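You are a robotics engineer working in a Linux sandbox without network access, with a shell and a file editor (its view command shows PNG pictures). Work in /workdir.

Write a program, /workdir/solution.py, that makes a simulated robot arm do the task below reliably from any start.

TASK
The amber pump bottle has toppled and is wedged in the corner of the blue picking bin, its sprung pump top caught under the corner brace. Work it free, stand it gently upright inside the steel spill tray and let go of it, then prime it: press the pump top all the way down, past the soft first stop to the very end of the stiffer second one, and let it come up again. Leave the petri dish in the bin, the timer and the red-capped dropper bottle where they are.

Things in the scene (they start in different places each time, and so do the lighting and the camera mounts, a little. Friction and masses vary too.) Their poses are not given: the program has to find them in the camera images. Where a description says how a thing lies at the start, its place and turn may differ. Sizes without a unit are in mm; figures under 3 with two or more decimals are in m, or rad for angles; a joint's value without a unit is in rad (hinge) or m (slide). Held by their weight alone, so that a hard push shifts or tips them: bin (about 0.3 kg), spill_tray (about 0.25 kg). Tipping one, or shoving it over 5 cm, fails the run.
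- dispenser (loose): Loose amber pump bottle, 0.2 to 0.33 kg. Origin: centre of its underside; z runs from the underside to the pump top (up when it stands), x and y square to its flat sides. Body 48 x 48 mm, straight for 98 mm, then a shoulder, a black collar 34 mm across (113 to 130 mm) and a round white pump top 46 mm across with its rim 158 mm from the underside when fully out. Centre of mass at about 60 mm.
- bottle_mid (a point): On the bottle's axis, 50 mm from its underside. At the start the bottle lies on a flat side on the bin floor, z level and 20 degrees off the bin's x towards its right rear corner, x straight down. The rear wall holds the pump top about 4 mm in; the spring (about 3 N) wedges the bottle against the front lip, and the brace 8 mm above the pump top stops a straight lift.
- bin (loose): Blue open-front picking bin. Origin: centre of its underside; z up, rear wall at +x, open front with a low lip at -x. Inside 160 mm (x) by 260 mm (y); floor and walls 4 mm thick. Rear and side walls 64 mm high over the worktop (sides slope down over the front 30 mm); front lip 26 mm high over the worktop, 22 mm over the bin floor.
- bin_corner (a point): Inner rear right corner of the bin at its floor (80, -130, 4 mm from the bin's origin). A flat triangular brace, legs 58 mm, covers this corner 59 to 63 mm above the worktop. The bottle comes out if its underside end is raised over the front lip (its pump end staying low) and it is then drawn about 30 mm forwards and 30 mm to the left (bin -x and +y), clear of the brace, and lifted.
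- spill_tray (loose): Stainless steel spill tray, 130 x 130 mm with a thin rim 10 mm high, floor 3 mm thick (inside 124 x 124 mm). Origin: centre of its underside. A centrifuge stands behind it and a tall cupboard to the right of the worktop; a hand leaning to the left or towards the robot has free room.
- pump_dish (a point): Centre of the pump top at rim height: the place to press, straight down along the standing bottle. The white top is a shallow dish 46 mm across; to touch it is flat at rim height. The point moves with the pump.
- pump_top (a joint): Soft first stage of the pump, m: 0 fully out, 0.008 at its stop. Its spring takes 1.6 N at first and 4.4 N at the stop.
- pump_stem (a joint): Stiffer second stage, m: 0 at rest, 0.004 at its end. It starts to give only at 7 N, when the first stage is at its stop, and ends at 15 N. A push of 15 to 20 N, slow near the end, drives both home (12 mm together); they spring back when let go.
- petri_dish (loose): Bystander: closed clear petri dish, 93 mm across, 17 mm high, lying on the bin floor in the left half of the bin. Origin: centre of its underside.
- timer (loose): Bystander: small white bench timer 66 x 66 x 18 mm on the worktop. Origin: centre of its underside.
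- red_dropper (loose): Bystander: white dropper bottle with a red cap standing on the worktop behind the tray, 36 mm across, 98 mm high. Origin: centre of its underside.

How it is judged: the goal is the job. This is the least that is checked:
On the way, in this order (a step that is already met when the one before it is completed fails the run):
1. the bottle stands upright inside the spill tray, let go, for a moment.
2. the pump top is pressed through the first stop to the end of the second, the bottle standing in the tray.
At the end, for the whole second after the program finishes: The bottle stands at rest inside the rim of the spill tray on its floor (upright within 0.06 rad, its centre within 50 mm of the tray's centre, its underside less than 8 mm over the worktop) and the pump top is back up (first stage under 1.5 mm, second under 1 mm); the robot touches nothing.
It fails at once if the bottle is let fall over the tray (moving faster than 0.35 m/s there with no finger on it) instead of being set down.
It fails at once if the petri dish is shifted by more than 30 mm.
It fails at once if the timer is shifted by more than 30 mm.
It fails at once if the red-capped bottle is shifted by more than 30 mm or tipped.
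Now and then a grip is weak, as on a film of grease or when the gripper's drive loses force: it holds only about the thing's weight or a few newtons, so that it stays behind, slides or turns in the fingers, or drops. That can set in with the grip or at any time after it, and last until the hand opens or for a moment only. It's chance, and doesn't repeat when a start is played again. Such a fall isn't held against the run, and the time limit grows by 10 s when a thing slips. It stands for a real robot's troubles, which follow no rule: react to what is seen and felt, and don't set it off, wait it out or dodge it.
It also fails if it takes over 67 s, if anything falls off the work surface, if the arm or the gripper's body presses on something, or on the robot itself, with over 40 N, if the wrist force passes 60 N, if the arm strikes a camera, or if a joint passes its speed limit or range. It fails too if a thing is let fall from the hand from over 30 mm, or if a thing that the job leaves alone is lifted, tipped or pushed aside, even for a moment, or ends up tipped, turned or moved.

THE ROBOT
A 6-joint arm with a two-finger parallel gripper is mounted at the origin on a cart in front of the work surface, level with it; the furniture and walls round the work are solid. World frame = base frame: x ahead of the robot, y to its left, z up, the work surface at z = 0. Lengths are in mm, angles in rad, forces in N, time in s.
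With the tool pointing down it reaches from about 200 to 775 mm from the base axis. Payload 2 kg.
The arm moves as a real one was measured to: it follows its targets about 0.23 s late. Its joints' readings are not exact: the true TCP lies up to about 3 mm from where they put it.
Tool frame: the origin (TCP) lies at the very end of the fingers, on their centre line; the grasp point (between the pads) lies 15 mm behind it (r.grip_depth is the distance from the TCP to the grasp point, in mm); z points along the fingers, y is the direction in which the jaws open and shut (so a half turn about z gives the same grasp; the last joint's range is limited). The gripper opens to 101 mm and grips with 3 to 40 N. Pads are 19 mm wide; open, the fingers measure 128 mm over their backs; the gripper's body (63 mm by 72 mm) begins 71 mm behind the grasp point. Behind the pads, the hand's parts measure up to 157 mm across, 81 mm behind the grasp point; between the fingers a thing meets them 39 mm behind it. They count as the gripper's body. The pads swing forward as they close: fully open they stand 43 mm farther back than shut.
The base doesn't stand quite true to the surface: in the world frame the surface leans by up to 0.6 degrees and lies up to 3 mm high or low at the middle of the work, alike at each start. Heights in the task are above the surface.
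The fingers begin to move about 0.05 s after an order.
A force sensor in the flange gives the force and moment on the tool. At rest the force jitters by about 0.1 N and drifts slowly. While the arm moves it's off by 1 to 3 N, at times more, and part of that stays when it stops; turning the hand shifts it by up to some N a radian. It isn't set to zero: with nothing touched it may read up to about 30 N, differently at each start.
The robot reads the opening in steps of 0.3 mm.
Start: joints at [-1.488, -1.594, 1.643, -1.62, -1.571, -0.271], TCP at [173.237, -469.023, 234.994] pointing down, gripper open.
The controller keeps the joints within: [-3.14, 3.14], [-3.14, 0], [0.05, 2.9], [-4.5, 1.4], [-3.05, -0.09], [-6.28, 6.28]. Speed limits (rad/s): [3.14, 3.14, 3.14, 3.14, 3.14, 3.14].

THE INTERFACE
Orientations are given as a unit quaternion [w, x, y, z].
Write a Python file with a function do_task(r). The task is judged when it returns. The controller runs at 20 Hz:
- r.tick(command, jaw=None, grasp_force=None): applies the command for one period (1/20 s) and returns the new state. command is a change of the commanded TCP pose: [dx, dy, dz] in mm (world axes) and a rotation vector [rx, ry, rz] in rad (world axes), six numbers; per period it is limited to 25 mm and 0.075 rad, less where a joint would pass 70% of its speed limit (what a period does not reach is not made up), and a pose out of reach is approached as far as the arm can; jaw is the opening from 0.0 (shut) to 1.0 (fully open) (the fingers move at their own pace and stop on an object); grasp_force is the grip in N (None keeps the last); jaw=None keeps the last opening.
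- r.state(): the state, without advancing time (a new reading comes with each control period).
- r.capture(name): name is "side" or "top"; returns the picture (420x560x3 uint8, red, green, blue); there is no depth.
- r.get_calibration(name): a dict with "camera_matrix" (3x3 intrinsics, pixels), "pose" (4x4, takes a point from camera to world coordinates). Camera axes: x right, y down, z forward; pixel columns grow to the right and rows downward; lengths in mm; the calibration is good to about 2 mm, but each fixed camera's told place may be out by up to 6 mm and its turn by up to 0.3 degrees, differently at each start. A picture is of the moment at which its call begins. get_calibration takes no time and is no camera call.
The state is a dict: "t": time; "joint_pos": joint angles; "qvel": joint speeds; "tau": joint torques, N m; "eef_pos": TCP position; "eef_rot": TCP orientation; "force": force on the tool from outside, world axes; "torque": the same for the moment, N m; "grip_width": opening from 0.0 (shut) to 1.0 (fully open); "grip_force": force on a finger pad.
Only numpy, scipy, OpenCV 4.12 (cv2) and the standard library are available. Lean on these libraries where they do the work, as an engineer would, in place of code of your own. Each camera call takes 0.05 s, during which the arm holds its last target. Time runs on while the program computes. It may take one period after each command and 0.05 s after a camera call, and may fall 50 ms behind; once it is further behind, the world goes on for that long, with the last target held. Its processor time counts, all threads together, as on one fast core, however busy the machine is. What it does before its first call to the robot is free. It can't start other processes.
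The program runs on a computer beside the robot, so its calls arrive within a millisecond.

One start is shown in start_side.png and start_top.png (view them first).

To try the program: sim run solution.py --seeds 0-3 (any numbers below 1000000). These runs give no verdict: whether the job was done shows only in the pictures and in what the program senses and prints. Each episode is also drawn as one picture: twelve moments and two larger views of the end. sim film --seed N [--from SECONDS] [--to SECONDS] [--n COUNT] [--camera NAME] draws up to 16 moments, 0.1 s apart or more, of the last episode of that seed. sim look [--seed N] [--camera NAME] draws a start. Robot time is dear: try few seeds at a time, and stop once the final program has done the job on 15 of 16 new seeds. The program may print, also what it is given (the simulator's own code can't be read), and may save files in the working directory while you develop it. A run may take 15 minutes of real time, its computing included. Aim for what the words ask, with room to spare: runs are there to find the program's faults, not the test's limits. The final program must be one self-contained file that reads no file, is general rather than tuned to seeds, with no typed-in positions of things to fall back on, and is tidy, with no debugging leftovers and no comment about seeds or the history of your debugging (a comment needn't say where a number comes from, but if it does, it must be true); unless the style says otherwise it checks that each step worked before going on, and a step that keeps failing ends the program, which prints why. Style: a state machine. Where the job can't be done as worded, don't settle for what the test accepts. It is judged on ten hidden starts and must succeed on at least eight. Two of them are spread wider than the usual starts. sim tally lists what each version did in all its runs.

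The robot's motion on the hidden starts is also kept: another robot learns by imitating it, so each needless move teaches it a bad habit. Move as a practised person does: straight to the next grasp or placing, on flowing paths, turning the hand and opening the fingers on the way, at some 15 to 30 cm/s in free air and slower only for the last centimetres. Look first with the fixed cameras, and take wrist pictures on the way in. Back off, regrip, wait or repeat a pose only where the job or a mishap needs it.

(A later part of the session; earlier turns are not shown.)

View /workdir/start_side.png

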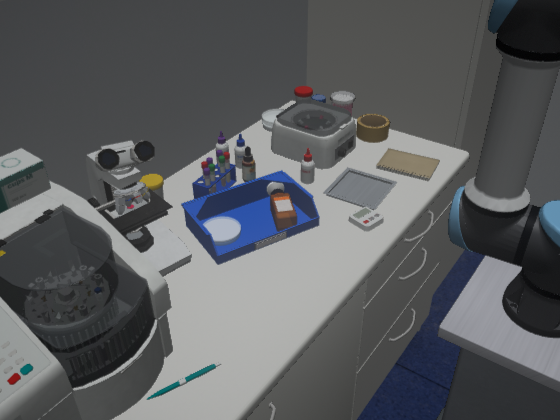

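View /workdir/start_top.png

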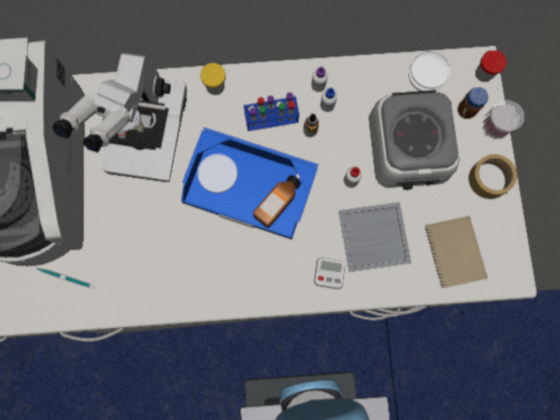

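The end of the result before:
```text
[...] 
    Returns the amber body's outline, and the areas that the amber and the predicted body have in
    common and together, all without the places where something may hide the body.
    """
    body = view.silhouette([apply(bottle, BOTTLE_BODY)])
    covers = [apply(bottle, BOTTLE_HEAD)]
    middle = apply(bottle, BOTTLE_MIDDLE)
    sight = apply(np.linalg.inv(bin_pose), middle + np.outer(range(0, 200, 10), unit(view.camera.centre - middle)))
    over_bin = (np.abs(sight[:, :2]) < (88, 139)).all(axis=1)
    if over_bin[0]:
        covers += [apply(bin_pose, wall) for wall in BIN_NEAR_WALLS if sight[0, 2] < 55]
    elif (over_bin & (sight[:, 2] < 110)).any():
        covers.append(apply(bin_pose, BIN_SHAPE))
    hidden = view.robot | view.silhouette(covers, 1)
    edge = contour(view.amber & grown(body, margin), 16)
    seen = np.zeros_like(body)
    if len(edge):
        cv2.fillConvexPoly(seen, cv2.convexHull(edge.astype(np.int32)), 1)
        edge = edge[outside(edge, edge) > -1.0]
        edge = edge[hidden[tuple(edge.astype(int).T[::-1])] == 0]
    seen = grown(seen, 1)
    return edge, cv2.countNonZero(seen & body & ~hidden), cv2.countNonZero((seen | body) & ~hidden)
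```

View /workdir/pics/r.png

```bash
cd /workdir && sed -n 420,800p solution.py
```

```bash
cd /workdir && sed -n 800,1200p solution.py
```

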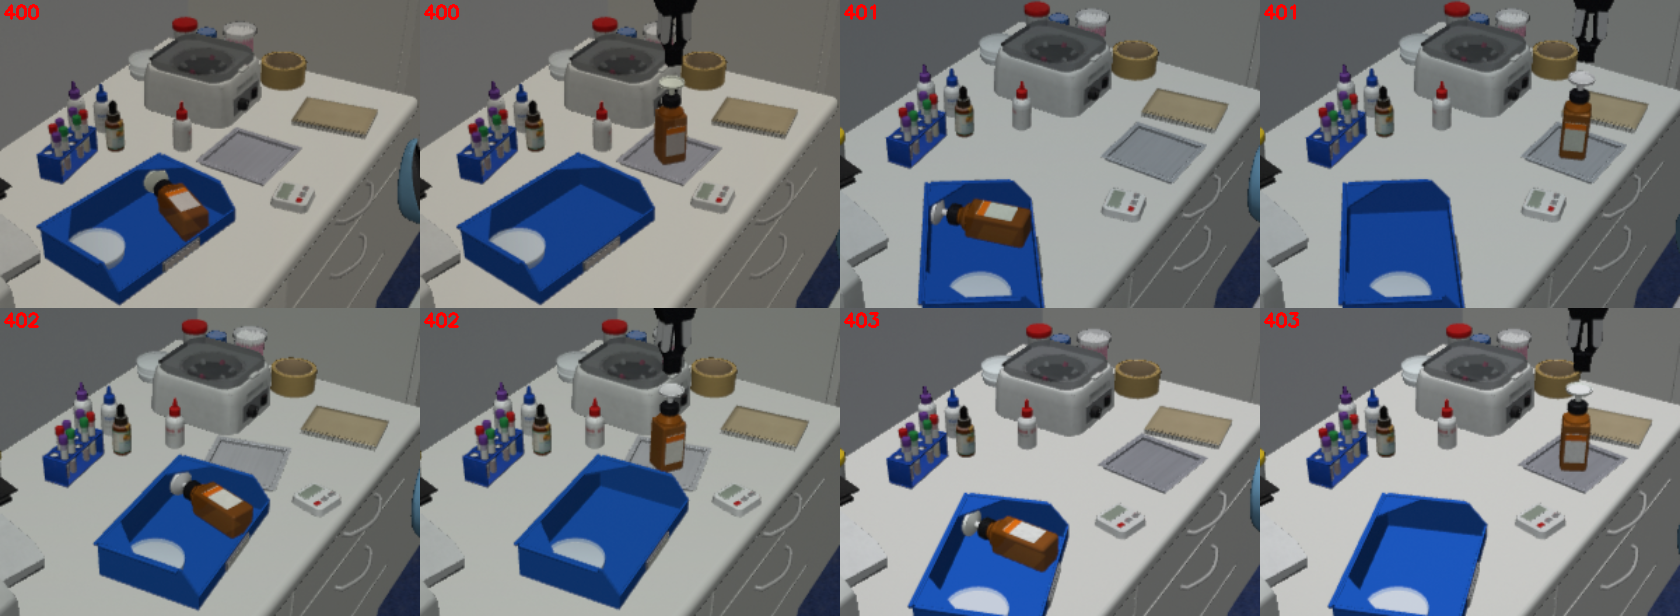

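```text


def pump_outline(view, bottle):
    """The outline of the white pump top, if it faces the camera and shows near its place; else empty."""
    dish, reach = apply(bottle, PUMP_DISH), 22
    if bottle[:3, 2] @ unit(view.camera.centre - dish[0]) < 0.8:
        return []
    rim = view.camera.project(dish)
    outward = np.array([unit(point - rim.mean(axis=0)) for point in rim])
    white = np.where(view.robot, 0, view.value - view.chroma).astype(np.float32)

    def around(point):
        return cv2.getRectSubPix(white, (2 * reach + 1,) * 2, tuple(point))

    votes = np.mean([np.clip((around(point - 2 * out) - around(point + 2 * out)) / 30, -1, 1)
                     * (around(point - 2 * out) > 150) for point, out in zip(rim, outward)], axis=0)
    _, peak, _, at = cv2.minMaxLoc(cv2.GaussianBlur(votes, (0, 0), 0.8))
    return rim - outward + at - reach if peak > 0.45 else []


def fit_bottle(views, bin_pose, place, start, spread, margin, in_hand=False):
    """Fit the bottle, placed in the world or in the tool frame. Returns its pose and the overlap, 0 to 1."""
    frames = [view.hand if in_hand else pose() for view in views]

    def evidence():
        return [bottle_evidence(view, frame @ place(*start), margin, bin_pose) for view, frame in zip(views, frames)]

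    for _ in range(1 if margin <= 12 else 2):
        outlines = []
        for view, frame, (body, _, _) in zip(views, frames, evidence()):
            parts = ((BOTTLE_BODY, body), (PUMP_DISH, pump_outline(view, frame @ place(*start))))
            outlines += [(view.camera, frame, shape, edge) for shape, edge in parts if len(edge) >= 12]
        if outlines:
            start = fit_outline(outlines, place, start, spread, 1.0)
    _, common, together = zip(*evidence())
    return place(*start), sum(common) / max(sum(together), 1)


def find_wedged_bottle(top, bin_pose):
    """The bottle where it lies at the start: on the bin floor, 20 degrees off the bin's x. None if it is not."""
    edge = contour(top.amber & top.silhouette([apply(bin_pose, BIN_SHAPE)]), 12)
    if len(edge) < 40:
        return None
    height = BIN_FLOOR + BOTTLE_WIDTH / 2
    middle = apply(np.linalg.inv(bin_pose), top.camera.on_plane(edge.mean(axis=0), bin_pose[2, 3] + height))
    bottle, overlap = fit_bottle([top], bin_pose, lambda x, y: bin_pose @ lying(x, y, height, -20 * DEG),
                                 middle[:2], (20, 20), 15)
    return bottle if overlap > 0.6 else None


def find_loose_bottle(top, side, bin_pose):
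    """The bottle wherever it has come to rest, lying, leaning or standing; None if it is not seen."""
    surface = bin_pose[2, 3]
    solid = cv2.medianBlur(top.amber, 3)
    found = blobs(grown(solid, 12), 1)
    if not found:
        return None
    edge = contour(max((solid & mask for mask, _ in found), key=cv2.countNonZero)).astype(np.float32)
    pixel, (width, length), angle = cv2.minAreaRect(edge)
    along = np.array([np.cos(angle * DEG), np.sin(angle * DEG)]) @ (np.eye(2) if width > length else [[0, 1], [-1, 0]])
    middle = top.camera.on_plane(pixel, surface + 30)
    dx, dy, _ = top.camera.on_plane(pixel + along, surface + 30) - middle
    line_of_sight = np.array([top.camera.on_plane(pixel, z) for z in (0, 110)])
    in_side = contour(side.amber & side.silhouette([line_of_sight], 35), 12)
    if len(in_side) > 40:
        pixels = [np.array(pixel), np.array(cv2.minAreaRect(in_side.astype(np.float32))[0])]
        middle = triangulate([top.camera, side.camera], pixels, (1, 2), middle, 15.0)

    def collar_darkness(bottle):
        collar = apply(bottle, ring(8, 122))
        return np.mean([np.mean(view.value[view.silhouette([collar]) > 0] < 85) for view in (top, side)])

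    fits = [fit_bottle([top, side], bin_pose, lying, (*middle, np.arctan2(dy, dx) + flip, pitch * DEG),
                       (20, 20, 8, 0.3, 0.15), 25) for flip, pitch in product((0, np.pi), (0, -20, 25))]
    fits += [fit_bottle([top, side], bin_pose, planar, (*middle[:2], yaw * DEG, surface + 2), (20, 20, 0.4, 2), 25)
             for yaw in (0, 30, 60)]
    bottle, overlap = max(fits, key=lambda fit: fit[1] + 0.15 * collar_darkness(fit[0]))
    return bottle if overlap > 0.55 else None


def find_held_bottle(views, bin_pose, grip, turn=0.0, slide=0.0, margin=12):
    """The grip as it is now (the TCP in the bottle's frame) and the overlap; flat pads let it slide and turn."""
    expected = np.linalg.inv(grip)

    def place(across, sideways, along, angle):
        return turn_about(-18 * Z, Y * angle) @ expected @ pose((across, sideways, along))

    bottle, overlap = fit_bottle(views, bin_pose, place, (0, 0, -slide, turn), (8, 2, 8, 0.2), margin, in_hand=True)
    bottle[1, 3] = 0.0      # the jaws centre it: what is seen sideways is the cameras' error
    return np.linalg.inv(bottle), overlap


def stands_there(side, bin_pose, bottle):
    """Whether the side view shows the bottle standing at this pose."""
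    found, overlap = fit_bottle([side], bin_pose, lambda x, y: pose((x, y, 0)) @ bottle, (0, 0), (10, 10), 12)
    seen, expected = side.camera.project([found[:3, 3], bottle[:3, 3]])
    return overlap > 0.6 and np.linalg.norm(seen - expected) < 6.5


# ---------------------------------------------------------------- planning

def grip_pose(lean, height, depth):
    """The TCP in the bottle's frame, for a hand that comes from its -x side and leans towards the pump.

    The fingertips end `height` above the underside and `depth` beyond the near face.
    """
    rotation = rot(Y * (lean - np.pi / 2)) @ np.diag([1.0, -1.0, -1.0])
    return pose((depth - BOTTLE_WIDTH / 2, 0, height), rotation) @ pose(setback(BOTTLE_WIDTH) * Z)


# (extra cost, grip). In the corner the grip is shallow, so that the knuckles stay above the bin's side
# wall, and the steeper ones serve only where the arm can't reach far enough to lean the hand.
CORNER_GRIPS = [(cost, grip_pose(lean * DEG, 54, 18)) for cost, lean in ((0, 30), (3, 22), (6, 10))]
OTHER_GRIPS = [(0.4 * rank, grip_pose(lean * DEG, height, depth)) for rank, (lean, height, depth) in enumerate(
    ((35, 60, 26), (30, 54, 18), (45, 70, 22), (30, 72, 15), (30, 40, 15), (0, 58, 15)))]


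class Scene:
    """The poses of the bin and the tray, and the places of the red-capped bottles."""

    def __init__(self, bin_pose, tray, caps):
        self.bin, self.tray, self.caps = bin_pose, tray, caps

    @property
    def surface(self):
        return self.bin[2, 3]

    def shifted(self, shift):
        return Scene(pose(shift) @ self.bin, pose(shift) @ self.tray, [cap + shift[:2] for cap in self.caps])

    def clearance(self, points):
        """Distance of the points from the bin's walls and braces and from the red-capped bottles, up to 40."""
        boxes = [(pose((84, 0, 32)), (4, 138, 32)), (pose((-82, 0, 13)), (2, 134, 13))]
        for side in (1, -1):
            boxes += [(pose((8, 134 * side, 32)), (76, 4, 32)), (pose((-76, 132 * side, 23)), (8, 2, 23)),
                      (planar(58, 108 * side, side * np.pi / 4, 61), (10, 31, 2))]
        boxes = [(self.bin @ place, half) for place, half in boxes]
        boxes += [(pose((*cap, self.surface + 50)), (20, 20, 50)) for cap in self.caps]
        points, least = points[points[:, 2] < self.surface + 140], 40.0
        for place, half in boxes:
            beyond = np.abs((points - place[:3, 3]) @ place[:3, :3]) - half
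            gaps = np.linalg.norm(np.maximum(beyond, 0), axis=1) + np.minimum(beyond.max(axis=1), 0)
            least = gaps.min(initial=least)
        return least

    def hand_clearance(self, hand):
        """The same for the open hand, which also has to keep off the worktop."""
        points = apply(hand, OPEN_HAND)
        return min(self.clearance(points), points[:, 2].min() - self.surface - 4)

    def corner_depth(self, bottle):
        """How far (along bin x and y each) the pump top must be drawn to be well clear of the right brace."""
        local = np.linalg.inv(self.bin) @ bottle
        x, y, z = apply(local, 154 * Z)
        in_corner = x < 90 and y > -130 and z < 50 and local[0, 2] > 0.3
        return max((x - y - 117) / 2, 0.0) if in_corner else 0.0

    def stands_in_tray(self, bottle):
        return bottle[2, 2] > 0.99 and np.linalg.norm(bottle[:2, 3] - self.tray[:2, 3]) < 33


def may_lean(hand):
    """A far-leaning hand has free room only to the left and towards the robot."""
    lean, heading = np.arccos(np.clip(-hand[2, 2], -1, 1)), np.arctan2(-hand[1, 2], -hand[0, 2]) % (2 * np.pi)
    return lean < 42 * DEG or (lean < 72 * DEG and 88 * DEG < heading < 200 * DEG)


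def pointing_down(hand, position):
    """The hand turned the shortest way to point straight down, with its TCP at the position."""
    turn = unit(np.cross(hand[:3, 2], -Z)) * np.arccos(np.clip(-hand[2, 2], -1, 1))
    return pose(position, rot(turn) @ hand[:3, :3])


def plan_grasp(scene, bottle, hand, wrist_angle):
    """(bottle, grip) of the best grasp, with the bottle's frame turned to the face that is taken; or None."""
    grips = CORNER_GRIPS if scene.corner_depth(bottle) > 15 else OTHER_GRIPS
    roll = arm_layout(hand)[0][5]
    options = []
    for (extra, grip), face, flip in product(grips, range(4), (0, np.pi)):
        turned, grip = bottle @ planar(0, 0, face * np.pi / 2), grip @ planar(0, 0, flip)
        goal = turned @ grip
        way = [turned, pose(80 * Z) @ turned] + plan_freeing(scene, turned)
        if may_lean(goal) and all(reachable(each @ grip) for each in way):
            room = min(scene.hand_clearance(goal), scene.hand_clearance(pose(20 * Z) @ goal))
            wound = abs(wrist_angle + wrap(arm_layout(goal)[0][5] - roll))
            if room > -6:
                cost = extra + 0.2 * max(8 - room, 0) + 0.5 * angle_between(hand, goal) + 0.3 * wound
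                options.append((cost, turned, grip))
    return min(options, key=lambda option: option[0])[1:] if options else None


def standing_places(scene):
    """(extra cost, pose) for the bottle upright at or near the middle of the tray."""
    spots = [np.zeros(2)] + list(ring(13, 0, 6)[:, :2])
    return [(0.02 * np.hypot(*spot), planar(*scene.tray[:2, 3] + spot, yaw * DEG, scene.surface + TRAY_FLOOR))
            for spot, yaw in product(spots, range(0, 360, 10))]


def lying_places(scene):
    """The same for laying it down for a new grip: body in the tray, pump over the rim, away from the bin."""
    height = scene.surface + TRAY_FLOOR + BOTTLE_WIDTH / 2
    places = [lying(*scene.tray[:2, 3], height, heading * DEG) @ pose(10 * Z) for heading in range(-130, -85, 10)]
    return [(0.1 * max(15 - scene.clearance(apply(place, BOTTLE_POINTS)), 0), place) for place in places]


def plan_placing(scene, hand, grip, places):
    """The hand's pose at the place that is reached with little turning and room to spare; or None."""
    options = [(extra + angle_between(hand, place @ grip), place @ grip) for extra, place in places]
    best_cost, best = np.inf, None
    for cost, goal in sorted(options, key=lambda option: option[0]):
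        if cost >= best_cost:
            break
        if may_lean(goal) and reachable(goal) and reachable(between(pose(100 * Z) @ hand, pose(100 * Z) @ goal, 0.7)):
            room = scene.hand_clearance(goal)
            cost += 0.08 * max(20 - room, 0)
            if room > 4 and cost < best_cost:
                best_cost, best = cost, goal
    return best


def plan_arch(scene, hand, grip, placing):
    """The two corners of the lowest arch that takes the held bottle clear of everything to the tray."""
    load = np.vstack([apply(np.linalg.inv(grip), BOTTLE_POINTS), OPEN_HAND[::5]])
    arches = sorted(product((125, 140, 155, 180, 210, 250), (45, 60, 75, 90, 115, 150)), key=sum)
    for rise, drop in arches:
        first = between(hand, placing, 0.25)
        first[:3, 3] = *hand[:2, 3], max(scene.surface + rise, hand[2, 3])
        second = pose(drop * Z) @ placing
        swept = np.vstack([apply(between(first, second, share), load) for share in np.linspace(0, 1, 9)])
        if swept[:, 2].min() > scene.surface + 35 and scene.clearance(swept) > 17:
            break
    return first, second


def plan_freeing(scene, bottle):
    """Three bottle poses that raise the underside over the lip, pump end low, and draw it from under the brace.

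    There are none if the bottle is not caught in the corner.

    The underside also swings to the left and the bottle eases forward as it rises. That lets the
    pump's spring out, which would otherwise kick the bin back as the underside clears the lip.
    """
    depth = scene.corner_depth(bottle)
    if depth < 5:
        return []
    axis = scene.bin[:3, :3].T @ bottle[:3, 2]
    swing = np.clip(np.arctan2(axis[1], axis[0]) + 33 * DEG, 0, 15 * DEG)
    pump, across = apply(bottle, 154 * Z), unit(np.cross(Z, bottle[:3, 2]))
    ease = np.array([-7, 5, 0]) * swing / (13 * DEG)
    draw = np.array([-depth, depth, 0])
    return [pose(scene.bin[:3, :3] @ (ease + share * (draw - ease)) + 2 * Z) @ turn_about(pump, -swing * Z)
            @ turn_about(pump, across * max(tilt * DEG + np.arcsin(axis[2]), 0)) @ bottle
            for tilt, share in ((10, 0), (14, 0.2), (15.5, 1))]


# ---------------------------------------------------------------- the arm

class Arm:
    """Streams setpoints through a moving average, so that straight legs join into one flowing path."""

    BLEND = 6

    def __init__(self, robot):
        self.robot, self.state = robot, robot.state()
        self.cameras = {name: Camera(robot.get_calibration(name)) for name in ("top", "side")}
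        self.target = self.hand
        self.setpoints = deque([self.target] * self.BLEND, maxlen=self.BLEND)
        self.forces = deque([self.state["force"] @ self.target[:3, :3]] * 7, maxlen=7)    # in tool axes
        self.jaw, self.grip_force = JAW_RANGE, GRIP_FORCE

    @property
    def hand(self):
        return pose(self.state["eef_pos"], Rotation.from_quat(self.state["eef_rot"], scalar_first=True).as_matrix())

    @property
    def opening(self):
        return self.state["grip_width"] * JAW_RANGE

    @property
    def setpoint(self):
        return self.setpoints[-1]

    def resting_force(self):
        """The sensor's reading shortly before now, as a zero for the present one, in world axes."""
        return self.hand[:3, :3] @ np.mean(list(self.forces)[:4], axis=0)

    def jolt(self):
        return np.linalg.norm(self.state["force"] - self.resting_force())

    def view(self, name):
        self.state = self.robot.state()
        return View(self.cameras[name], self.robot.capture(name), self.hand, self.opening)

    def step(self, setpoint=None):
        """Run one period towards the blended setpoints, in a step that the controller will not cut short."""
        self.setpoints.append(self.setpoint if setpoint is None else setpoint)
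        shift, turn = np.mean([difference(self.target, each) for each in self.setpoints], axis=0)
        joints = wrap(arm_layout(moved(self.target, shift, turn))[0] - arm_layout(self.target)[0])
        excess = max(1.0, np.linalg.norm(shift) / 24.5, np.linalg.norm(turn) / 0.073, np.abs(joints).max() / 0.1)
        self.target = moved(self.target, shift / excess, turn / excess)
        self.state = self.robot.tick(np.r_[shift, turn] / excess, jaw=self.jaw / JAW_RANGE, grasp_force=self.grip_force)
        self.forces.append(self.state["force"] @ self.hand[:3, :3])

    def jump(self, setpoint):
        """Run one period towards the setpoint without blending."""
        self.setpoints.extend([setpoint] * self.BLEND)
        self.step()

    def halt(self):
        self.jump(self.hand)

    def wait(self, periods, until=lambda: False):
        for _ in range(periods):
            if until():
                break
            self.step()

    def leg(self, goal, speed):
        """Setpoints, one a period, along the straight line to the goal."""
        start = self.setpoint
        shift, turn = difference(start, goal)
        shares = np.linspace(0, 1, 9)
        joints = [arm_layout(moved(start, shift * share, turn * share))[0] for share in shares]
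        least = max(np.linalg.norm(shift) / speed, np.linalg.norm(turn) / TURN_SPEED, PERIOD) * shares[1]
        times = np.cumsum(np.r_[0, np.maximum(np.abs(wrap(np.diff(joints, axis=0))).max(axis=1) / JOINT_SPEED, least)])
        ticks = np.linspace(0, times[-1], round(times[-1] / PERIOD) + 1)[1:]
        return [moved(start, shift * share, turn * share) for share in np.interp(ticks, times, shares)]

    def follow(self, setpoints, alarm=lambda: False):
        """Returns False, with the arm stopped where it is, if the alarm goes off on the way."""
        for setpoint in setpoints:
            self.step(setpoint)
            if alarm():
                self.halt()
                return False
        return True

    def go(self, goal, speed, alarm=lambda: False):
        return self.follow(self.leg(goal, speed), alarm)

    def glance(self, name, path):
        """Take a picture in passing, using up two setpoints of the path: a double step makes up for the pause."""
        view = self.view(name)
        self.setpoints.append(path.pop(0) if path else self.setpoint)
        self.step(path.pop(0) if path else None)
        return view

    def settle(self, within, alarm=lambda: False):
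        """Let the arm catch up with its last setpoint. Returns False if the alarm goes off."""
        for _ in range(30):
            hand = self.hand
            if np.linalg.norm(hand[:3, 3] - self.setpoint[:3, 3]) + 100 * angle_between(hand, self.setpoint) < within:
                break
            if not self.follow([self.setpoint], alarm):
                return False
        return True

    def lower_until_touch(self, expected, lowest, alarm=lambda: False):
        """Lower the TCP, slowest about the expected height. Returns whether something bore against the hand."""
        zero = self.resting_force()
        while self.setpoint[2, 3] > lowest and not alarm():
            speed = SLOW_SPEED if self.setpoint[2, 3] > expected + 5 else TOUCH_SPEED
            self.step(pose(-speed * PERIOD * Z) @ self.setpoint)
            if self.state["force"][2] - zero[2] > TOUCH_FORCE:
                self.halt()
                return True
            zero += 0.3 * (self.resting_force() - zero)
        self.halt()
        return False


# ---------------------------------------------------------------- the job

class State(Enum):
    SURVEY = auto()
    APPROACH = auto()
    GRASP = auto()
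    FREE = auto()
    CARRY = auto()
    SET_DOWN = auto()
    RELEASE = auto()
```

```text
    RELEASE = auto()
    PRESS = auto()
    VERIFY = auto()
    REASSESS = auto()
    LET_GO = auto()
    LOOK_AGAIN = auto()
    DONE = auto()
    FAILED = auto()


class Job:
    """One method for each state; each does its step, checks it and returns the next state."""

    def __init__(self, robot):
        self.arm = Arm(robot)
        self.home = self.arm.hand
        self.state = State.SURVEY
        self.failures = Counter()
        self.scene = None
        self.landmark = self.sightings = None   # a point of the bin, and its pixel in each camera
        self.registered = False                 # whether the cameras have been matched to the hand
        self.bottle = None                      # the bottle's pose when it was last at rest
        self.grip = None                        # the TCP in the bottle's frame
        self.held_width = BOTTLE_WIDTH
        self.freeing = []                       # TCP poses that work the bottle out of the corner
        self.placing = None                     # the TCP with the bottle put down in the tray
        self.upright = False                    # whether it is to be put down upright
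        self.primed = False

    def run(self):
        while self.state not in (State.DONE, State.FAILED):
            self.state = getattr(self, self.state.name.lower())()

    def failed(self, reason, remedy):
        self.failures[self.state] += 1
        print(f"{self.arm.state['t']:.1f} s, {self.state.name}: {reason}")
        if self.failures[self.state] < MAX_FAILURES:
            return remedy
        print(f"Giving up: {self.state.name} keeps failing.")
        return State.FAILED

    def register(self, offsets):
        """Move the scene to where both cameras, with their offsets if known, put the landmark."""
        cameras = list(self.arm.cameras.values())
        for camera, offset in zip(cameras, offsets):
            camera.offset = np.zeros(2) if offset is None else offset
        spreads = [2.5 if offset is None else 0.5 for offset in offsets]
        landmark = triangulate(cameras, self.sightings, spreads, self.landmark - self.scene.surface * Z, 3.0)
        for camera, pixel in zip(cameras, self.sightings):
            camera.offset = camera.offset + pixel - camera.project(landmark)
        shift = landmark - self.landmark
        self.landmark, self.bottle, self.scene = landmark, pose(shift) @ self.bottle, self.scene.shifted(shift)

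    def match_cameras(self, path):
        """Look at the fingertips along the path, to learn where the things lie as the arm measures it."""
        top, side = (camera_offset(self.arm.glance(name, path)) for name in self.arm.cameras)
        self.registered = top is not None
        self.register([top, side])

    def choose_grasp(self):
        grasp = plan_grasp(self.scene, self.bottle, self.arm.setpoint, self.arm.state["joint_pos"][5])
        if grasp is None:
            return self.failed("there is no room to grasp the bottle", self.state)
        self.bottle, self.grip = grasp
        self.primed = False
        return State.APPROACH

    def choose_placing(self, hand):
        """Plan to stand the bottle up or, if this grip doesn't allow that, to lay it down for a new one."""
        self.placing = plan_placing(self.scene, hand, self.grip, standing_places(self.scene))
        self.upright = self.placing is not None
        if not self.upright:
            self.placing = plan_placing(self.scene, hand, self.grip, lying_places(self.scene))

    def open_hand(self):
        arm = self.arm
        arm.jaw = JAW_CLEAR + 2
        arm.wait(12, until=lambda: arm.opening > BOTTLE_WIDTH + 8)

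    def grip_lost(self):
        return abs(self.arm.opening - self.held_width) > 5 or self.arm.state["grip_force"] < 0.3

    def bumped(self):
        return self.arm.jolt() > 12

    def in_trouble(self):
        return self.grip_lost() or self.arm.jolt() > 20

    def seen_to_slip(self, view):
        """Whether either end of the bottle's body is off its place in a side view."""
        grip, overlap = find_held_bottle([view], self.scene.bin, self.grip)
        expected, seen = (view.camera.project(apply(view.hand @ np.linalg.inv(each), [0 * Z, 90 * Z]))
                          for each in (self.grip, grip))
        return overlap < 0.5 or np.linalg.norm(seen - expected, axis=1).max() > 4.5

    def grip_if_straight(self, path):
        """The grip seen by both cameras along the path; None if the bottle has turned or slid off the pads."""
        views = [self.arm.glance(name, path) for name in self.arm.cameras]
        grip, overlap = find_held_bottle(views, self.scene.bin, self.grip)
        straight = angle_between(grip, self.grip) < 7 * DEG and abs(grip[0, 3] - self.grip[0, 3]) < 14
        return grip if overlap > 0.5 and straight else None

    def survey(self):
        top, side = self.arm.view("top"), self.arm.view("side")
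        in_top, tray = find_bin(top), find_tray(top)
        in_side = None if in_top is None else fit_bin(side, in_top, 15.0)
        if in_side is None or tray is None:
            return self.failed("the bin or the tray is not seen", State.SURVEY)
        self.bottle = find_wedged_bottle(top, in_top)
        if self.bottle is None:
            return self.failed("the bottle is not seen in the bin", State.SURVEY)
        self.scene = Scene(in_top, tray, find_red_caps(top, side))
        self.landmark = apply(self.bottle, BOTTLE_MIDDLE)
        in_bin = apply(np.linalg.inv(self.scene.bin), self.landmark)
        self.sightings = []
        for view, bin_pose in ((top, in_top), (side, in_side)):
            self.sightings.append(view.camera.project(apply(bin_pose, in_bin)))
            view.camera.backdrop = view.image.copy()
            view.camera.backdrop[view.silhouette([apply(bin_pose, BIN_SHAPE)]) > 0] = 255
        self.register([None, None])
        return self.choose_grasp()

    def approach(self):
        """Sweep in over the bottle, matching the cameras to the fingers on the way, and go down astride it."""
        arm = self.arm
        arm.jaw = JAW_CLEAR
        over = pose(80 * Z) @ self.bottle @ self.grip
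        over[2, 3] = max(over[2, 3], apply(self.bottle, BOTTLE_HEAD)[:, 2].max() + 35)
        turned = pose(between(arm.setpoint, over, 0.75)[:3, 3], over[:3, :3])
        if not arm.go(turned, FREE_SPEED, self.bumped):
            return self.failed("the hand bumped into something", State.LOOK_AGAIN)
        path = arm.leg(over, CARRY_SPEED)
        if not self.registered:
            arm.follow(path[:-4])
            path = path[-4:]
            self.match_cameras(path)
        if not self.registered:
            arm.settle(10.0)
            self.match_cameras(path)
        grasp = self.bottle @ self.grip
        if not (arm.follow(path, self.bumped) and arm.go(pose(60 * Z) @ grasp, NEAR_SPEED, self.bumped)
                and arm.go(pose(25 * Z) @ grasp, NEAR_SPEED, self.bumped)
                and arm.go(grasp, 2 * SLOW_SPEED, lambda: arm.jolt() > 5) and arm.settle(3.0, lambda: arm.jolt() > 5)):
            return self.failed("a finger met something on the way down", State.LOOK_AGAIN)
        return State.GRASP

    def grasp(self):
        """Close softly, since the pads swing forward as they close, and then grip hard."""
        arm = self.arm
        arm.jaw, arm.grip_force = 0.0, CLOSING_FORCE
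        arm.step()
        self.freeing = [each @ self.grip for each in plan_freeing(self.scene, self.bottle)]
        self.choose_placing(self.freeing[-1] if self.freeing else arm.setpoint)
        arm.wait(12, until=lambda: arm.state["grip_force"] > CLOSING_FORCE / 2 or arm.opening < 40)
        arm.grip_force = GRIP_FORCE
        arm.wait(6, until=lambda: arm.state["grip_force"] > GRIP_FORCE * 0.75 and arm.opening < BOTTLE_WIDTH + 2)
        self.held_width = arm.opening
        if abs(self.held_width - BOTTLE_WIDTH) > 5 or self.placing is None:
            return self.failed("the fingers have no usable hold on the bottle", State.LET_GO)
        if arm.state["grip_force"] < GRIP_FORCE / 2:
            self.open_hand()
            return self.failed("the grip is weak", State.GRASP)
        return State.FREE if self.freeing else State.CARRY

    def free(self):
        """Raise the underside over the lip, see that it has come up, and draw the bottle from under the brace."""
        arm = self.arm

        def alarm():
            return self.in_trouble() or arm.state["grip_force"] < GRIP_FORCE / 4

        raised, clear, drawn = self.freeing
        if arm.go(raised, SLOW_SPEED, alarm) and arm.go(clear, 1.3 * SLOW_SPEED, alarm):
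            path = arm.leg(drawn, 2 * SLOW_SPEED)
            if not self.seen_to_slip(arm.glance("side", path)) and arm.follow(path, alarm):
                return State.CARRY
        return self.failed("the bottle did not come with the fingers", State.LET_GO)

    def carry(self):
        """Lift the bottle and take it over the tray, turning it on the way."""
        arm = self.arm
        first, second = plan_arch(self.scene, arm.setpoint, self.grip, self.placing)
        path = arm.leg(first, 0.8 * CARRY_SPEED)
        if self.freeing:
            # A bottle that has slipped could still be under the brace and would lift the bin.
            self.freeing, rest = [], path[3:]
            if not arm.follow(path[:3], self.in_trouble) or self.seen_to_slip(arm.glance("side", rest)):
                return self.failed("the bottle slipped on leaving the corner", State.LET_GO)
            path = rest
        if arm.follow(path, self.in_trouble) and arm.go(second, CARRY_SPEED, self.in_trouble):
            return State.SET_DOWN
        return self.failed("the bottle slipped or met something", State.REASSESS)

    def set_down(self):
        """See that the bottle still sits right in the fingers, and lower it until the tray bears it."""
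        arm = self.arm
        if not (arm.go(pose(30 * Z) @ self.placing, NEAR_SPEED, self.in_trouble)
                and arm.go(pose(26 * Z) @ self.placing, SLOW_SPEED, self.in_trouble)):
            return self.failed("the bottle slipped or met something", State.REASSESS)
        grip, height = self.grip_if_straight(arm.leg(pose(18 * Z) @ self.placing, SLOW_SPEED)), self.placing[2, 3]
        if grip is None:
            return self.failed("the bottle has moved in the fingers", State.REASSESS)
        touched = arm.lower_until_touch(height, height - 18, self.grip_lost)
        if self.grip_lost():
            return self.failed("the bottle slipped on the way down", State.REASSESS)
        if arm.hand[2, 3] > height + 7:
            # It has slid down onto the tray, which will do, or has turned and meets it with an edge.
            grip = self.grip_if_straight([])
            if grip is None:
                arm.go(pose(10 * Z) @ arm.setpoint, SLOW_SPEED)
                return self.failed("the bottle has turned in the fingers", State.REASSESS)
        if not touched:
            return self.failed("the tray was not felt", State.LET_GO)
        x, y, _ = apply(arm.hand @ np.linalg.inv(grip), BOTTLE_HEIGHT / 2 * Z)
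        self.bottle = pose((x, y, self.scene.surface + TRAY_FLOOR), (self.placing @ np.linalg.inv(self.grip))[:3, :3])
        return State.RELEASE

    def release(self):
        """Let go, slide the open fingers up past the pump and see that the bottle stands."""
        arm = self.arm
        self.open_hand()
        if not self.upright:
            return State.LOOK_AGAIN
        top, away = apply(self.bottle, BOTTLE_HEIGHT * Z), unit(arm.setpoint[:3, 2] * (-1, -1, 0))
        over = pointing_down(arm.setpoint, top + 25 * Z)
        beside = pose(top + 30 * away + 25 * Z, between(arm.setpoint, over, 0.75)[:3, :3])
        if not arm.go(beside, CARRY_SPEED, self.bumped):
            return self.failed("the hand bumped into something", State.LOOK_AGAIN)
        path = arm.leg(over, NEAR_SPEED)
        arm.follow(path[:-2])
        if not stands_there(arm.glance("side", path[-2:]), self.scene.bin, self.bottle):
            return self.failed("the bottle does not stand where it was put", State.LOOK_AGAIN)
        return State.PRESS

    def press(self):
        """Push the pump top down with the shut fingertips, through both stages to the end, and let it up."""
        arm = self.arm
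        top = apply(self.bottle, BOTTLE_HEIGHT * Z)
        over = pointing_down(arm.setpoint, top + 25 * Z)
        arm.wait(10, until=lambda: arm.hand[2, 3] + setback(arm.opening) > top[2] + 5)
        arm.jaw = 0.0
        if not (arm.go(over, CARRY_SPEED, self.bumped)
                and arm.go(pose(-19 * Z) @ over, 1.5 * SLOW_SPEED, self.bumped)):
            return self.failed("the hand bumped into something", State.LOOK_AGAIN)
        arm.wait(20, until=lambda: arm.opening < 3 and arm.hand[2, 3] < top[2] + 12)
        zero, pushes, heights = arm.resting_force()[2], [0.0], [arm.hand[2, 3]]
        while pushes[-1] < PRESS_FORCE and arm.setpoint[2, 3] > top[2] - PUMP_TRAVEL - 14:
            speed = np.clip(23 - 2.0 * pushes[-1], 3.0, 22.0)
            arm.jump(pose(-speed * PERIOD * Z) @ arm.setpoint)
            pushes.append(arm.state["force"][2] - zero)
            heights.append(arm.hand[2, 3])
        for _ in range(3):      # keep it on the stop for a moment, without the push growing
            arm.jump(pose(-0.5 * Z) @ pose((*top[:2], heights[-1]), over[:3, :3]))
        # The push passes 6 N between the two stages, about the second one's 4 mm short of the end.
        second_stage = heights[np.argmax(np.array(pushes) > 6)] - heights[-1]
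        self.primed = pushes[-1] >= PRESS_FORCE and 2.5 < second_stage < 7
        arm.go(pose(10 * Z) @ over, 2.5 * SLOW_SPEED)
        return State.VERIFY if self.primed else self.failed("the pump's end stop was not felt", State.LOOK_AGAIN)

    def verify(self):
        self.arm.settle(8.0)
        if stands_there(self.arm.view("side"), self.scene.bin, self.bottle):
            print("The bottle stands in the tray, primed.")
            return State.DONE
        return self.failed("the bottle does not stand where it was put", State.LOOK_AGAIN)

    def reassess(self):
        """Stop and see how the bottle sits in the fingers now, if it is still there."""
        arm = self.arm
        arm.halt()
        arm.wait(12, until=lambda: arm.opening < 3)
        if arm.opening < 3:
            return State.LOOK_AGAIN
        self.held_width = arm.opening
        views = [arm.view(name) for name in arm.cameras]
        slides = (0, 25) if self.held_width > BOTTLE_WIDTH - 5 else (50, 75)
        grip, overlap = max((find_held_bottle(views, self.scene.bin, self.grip, turn * DEG, slide, 25)
                             for turn, slide in product((0, -30, 30, -60, 60), slides)), key=lambda fit: fit[1])
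        if overlap < 0.55:
            return self.failed("the bottle is not seen in the fingers", State.LET_GO)
        self.grip = grip
        self.choose_placing(arm.setpoint)
        if self.placing is None:
            return self.failed("the bottle cannot be put in the tray with this grip", State.LET_GO)
        return State.CARRY

    def let_go(self):
        """Put down whatever the fingers hold, right where they are."""
        arm = self.arm
        arm.halt()
        arm.wait(6)
        if arm.opening > 3 and arm.hand[2, 3] > self.scene.surface + 30:
            arm.lower_until_touch(self.scene.surface + 20, self.scene.surface + 26, lambda: arm.opening < 3)
        if arm.opening > 3:
            self.open_hand()
        return State.LOOK_AGAIN

    def look_again(self):
        """Take the hand out of the cameras' way and find the things afresh."""
        arm = self.arm
        aside = between(self.home, pose(self.scene.tray[:3, 3]), 0.3)[:2, 3]
        arm.go(pose(max(self.scene.surface + 190 - arm.setpoint[2, 3], 0) * Z) @ arm.setpoint, CARRY_SPEED)
        arm.jaw = JAW_CLEAR
        arm.go(pointing_down(arm.setpoint, (*aside, self.home[2, 3])), FREE_SPEED)
        arm.settle(30.0)
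        top, side = arm.view("top"), arm.view("side")
        bin_pose, tray = fit_bin(top, self.scene.bin), find_tray(top, self.scene.tray)
        self.scene.bin = self.scene.bin if bin_pose is None else bin_pose
        self.scene.tray = self.scene.tray if tray is None else tray
        bottle = find_loose_bottle(top, side, self.scene.bin)
        if bottle is None:
            return self.failed("the bottle is not seen", State.LOOK_AGAIN)
        self.bottle = bottle
        if self.scene.stands_in_tray(bottle):
            self.bottle[2, 3] = self.scene.surface + TRAY_FLOOR
            return State.VERIFY if self.primed else State.PRESS
        return self.choose_grasp()


def do_task(r):
    Job(r).run()
```

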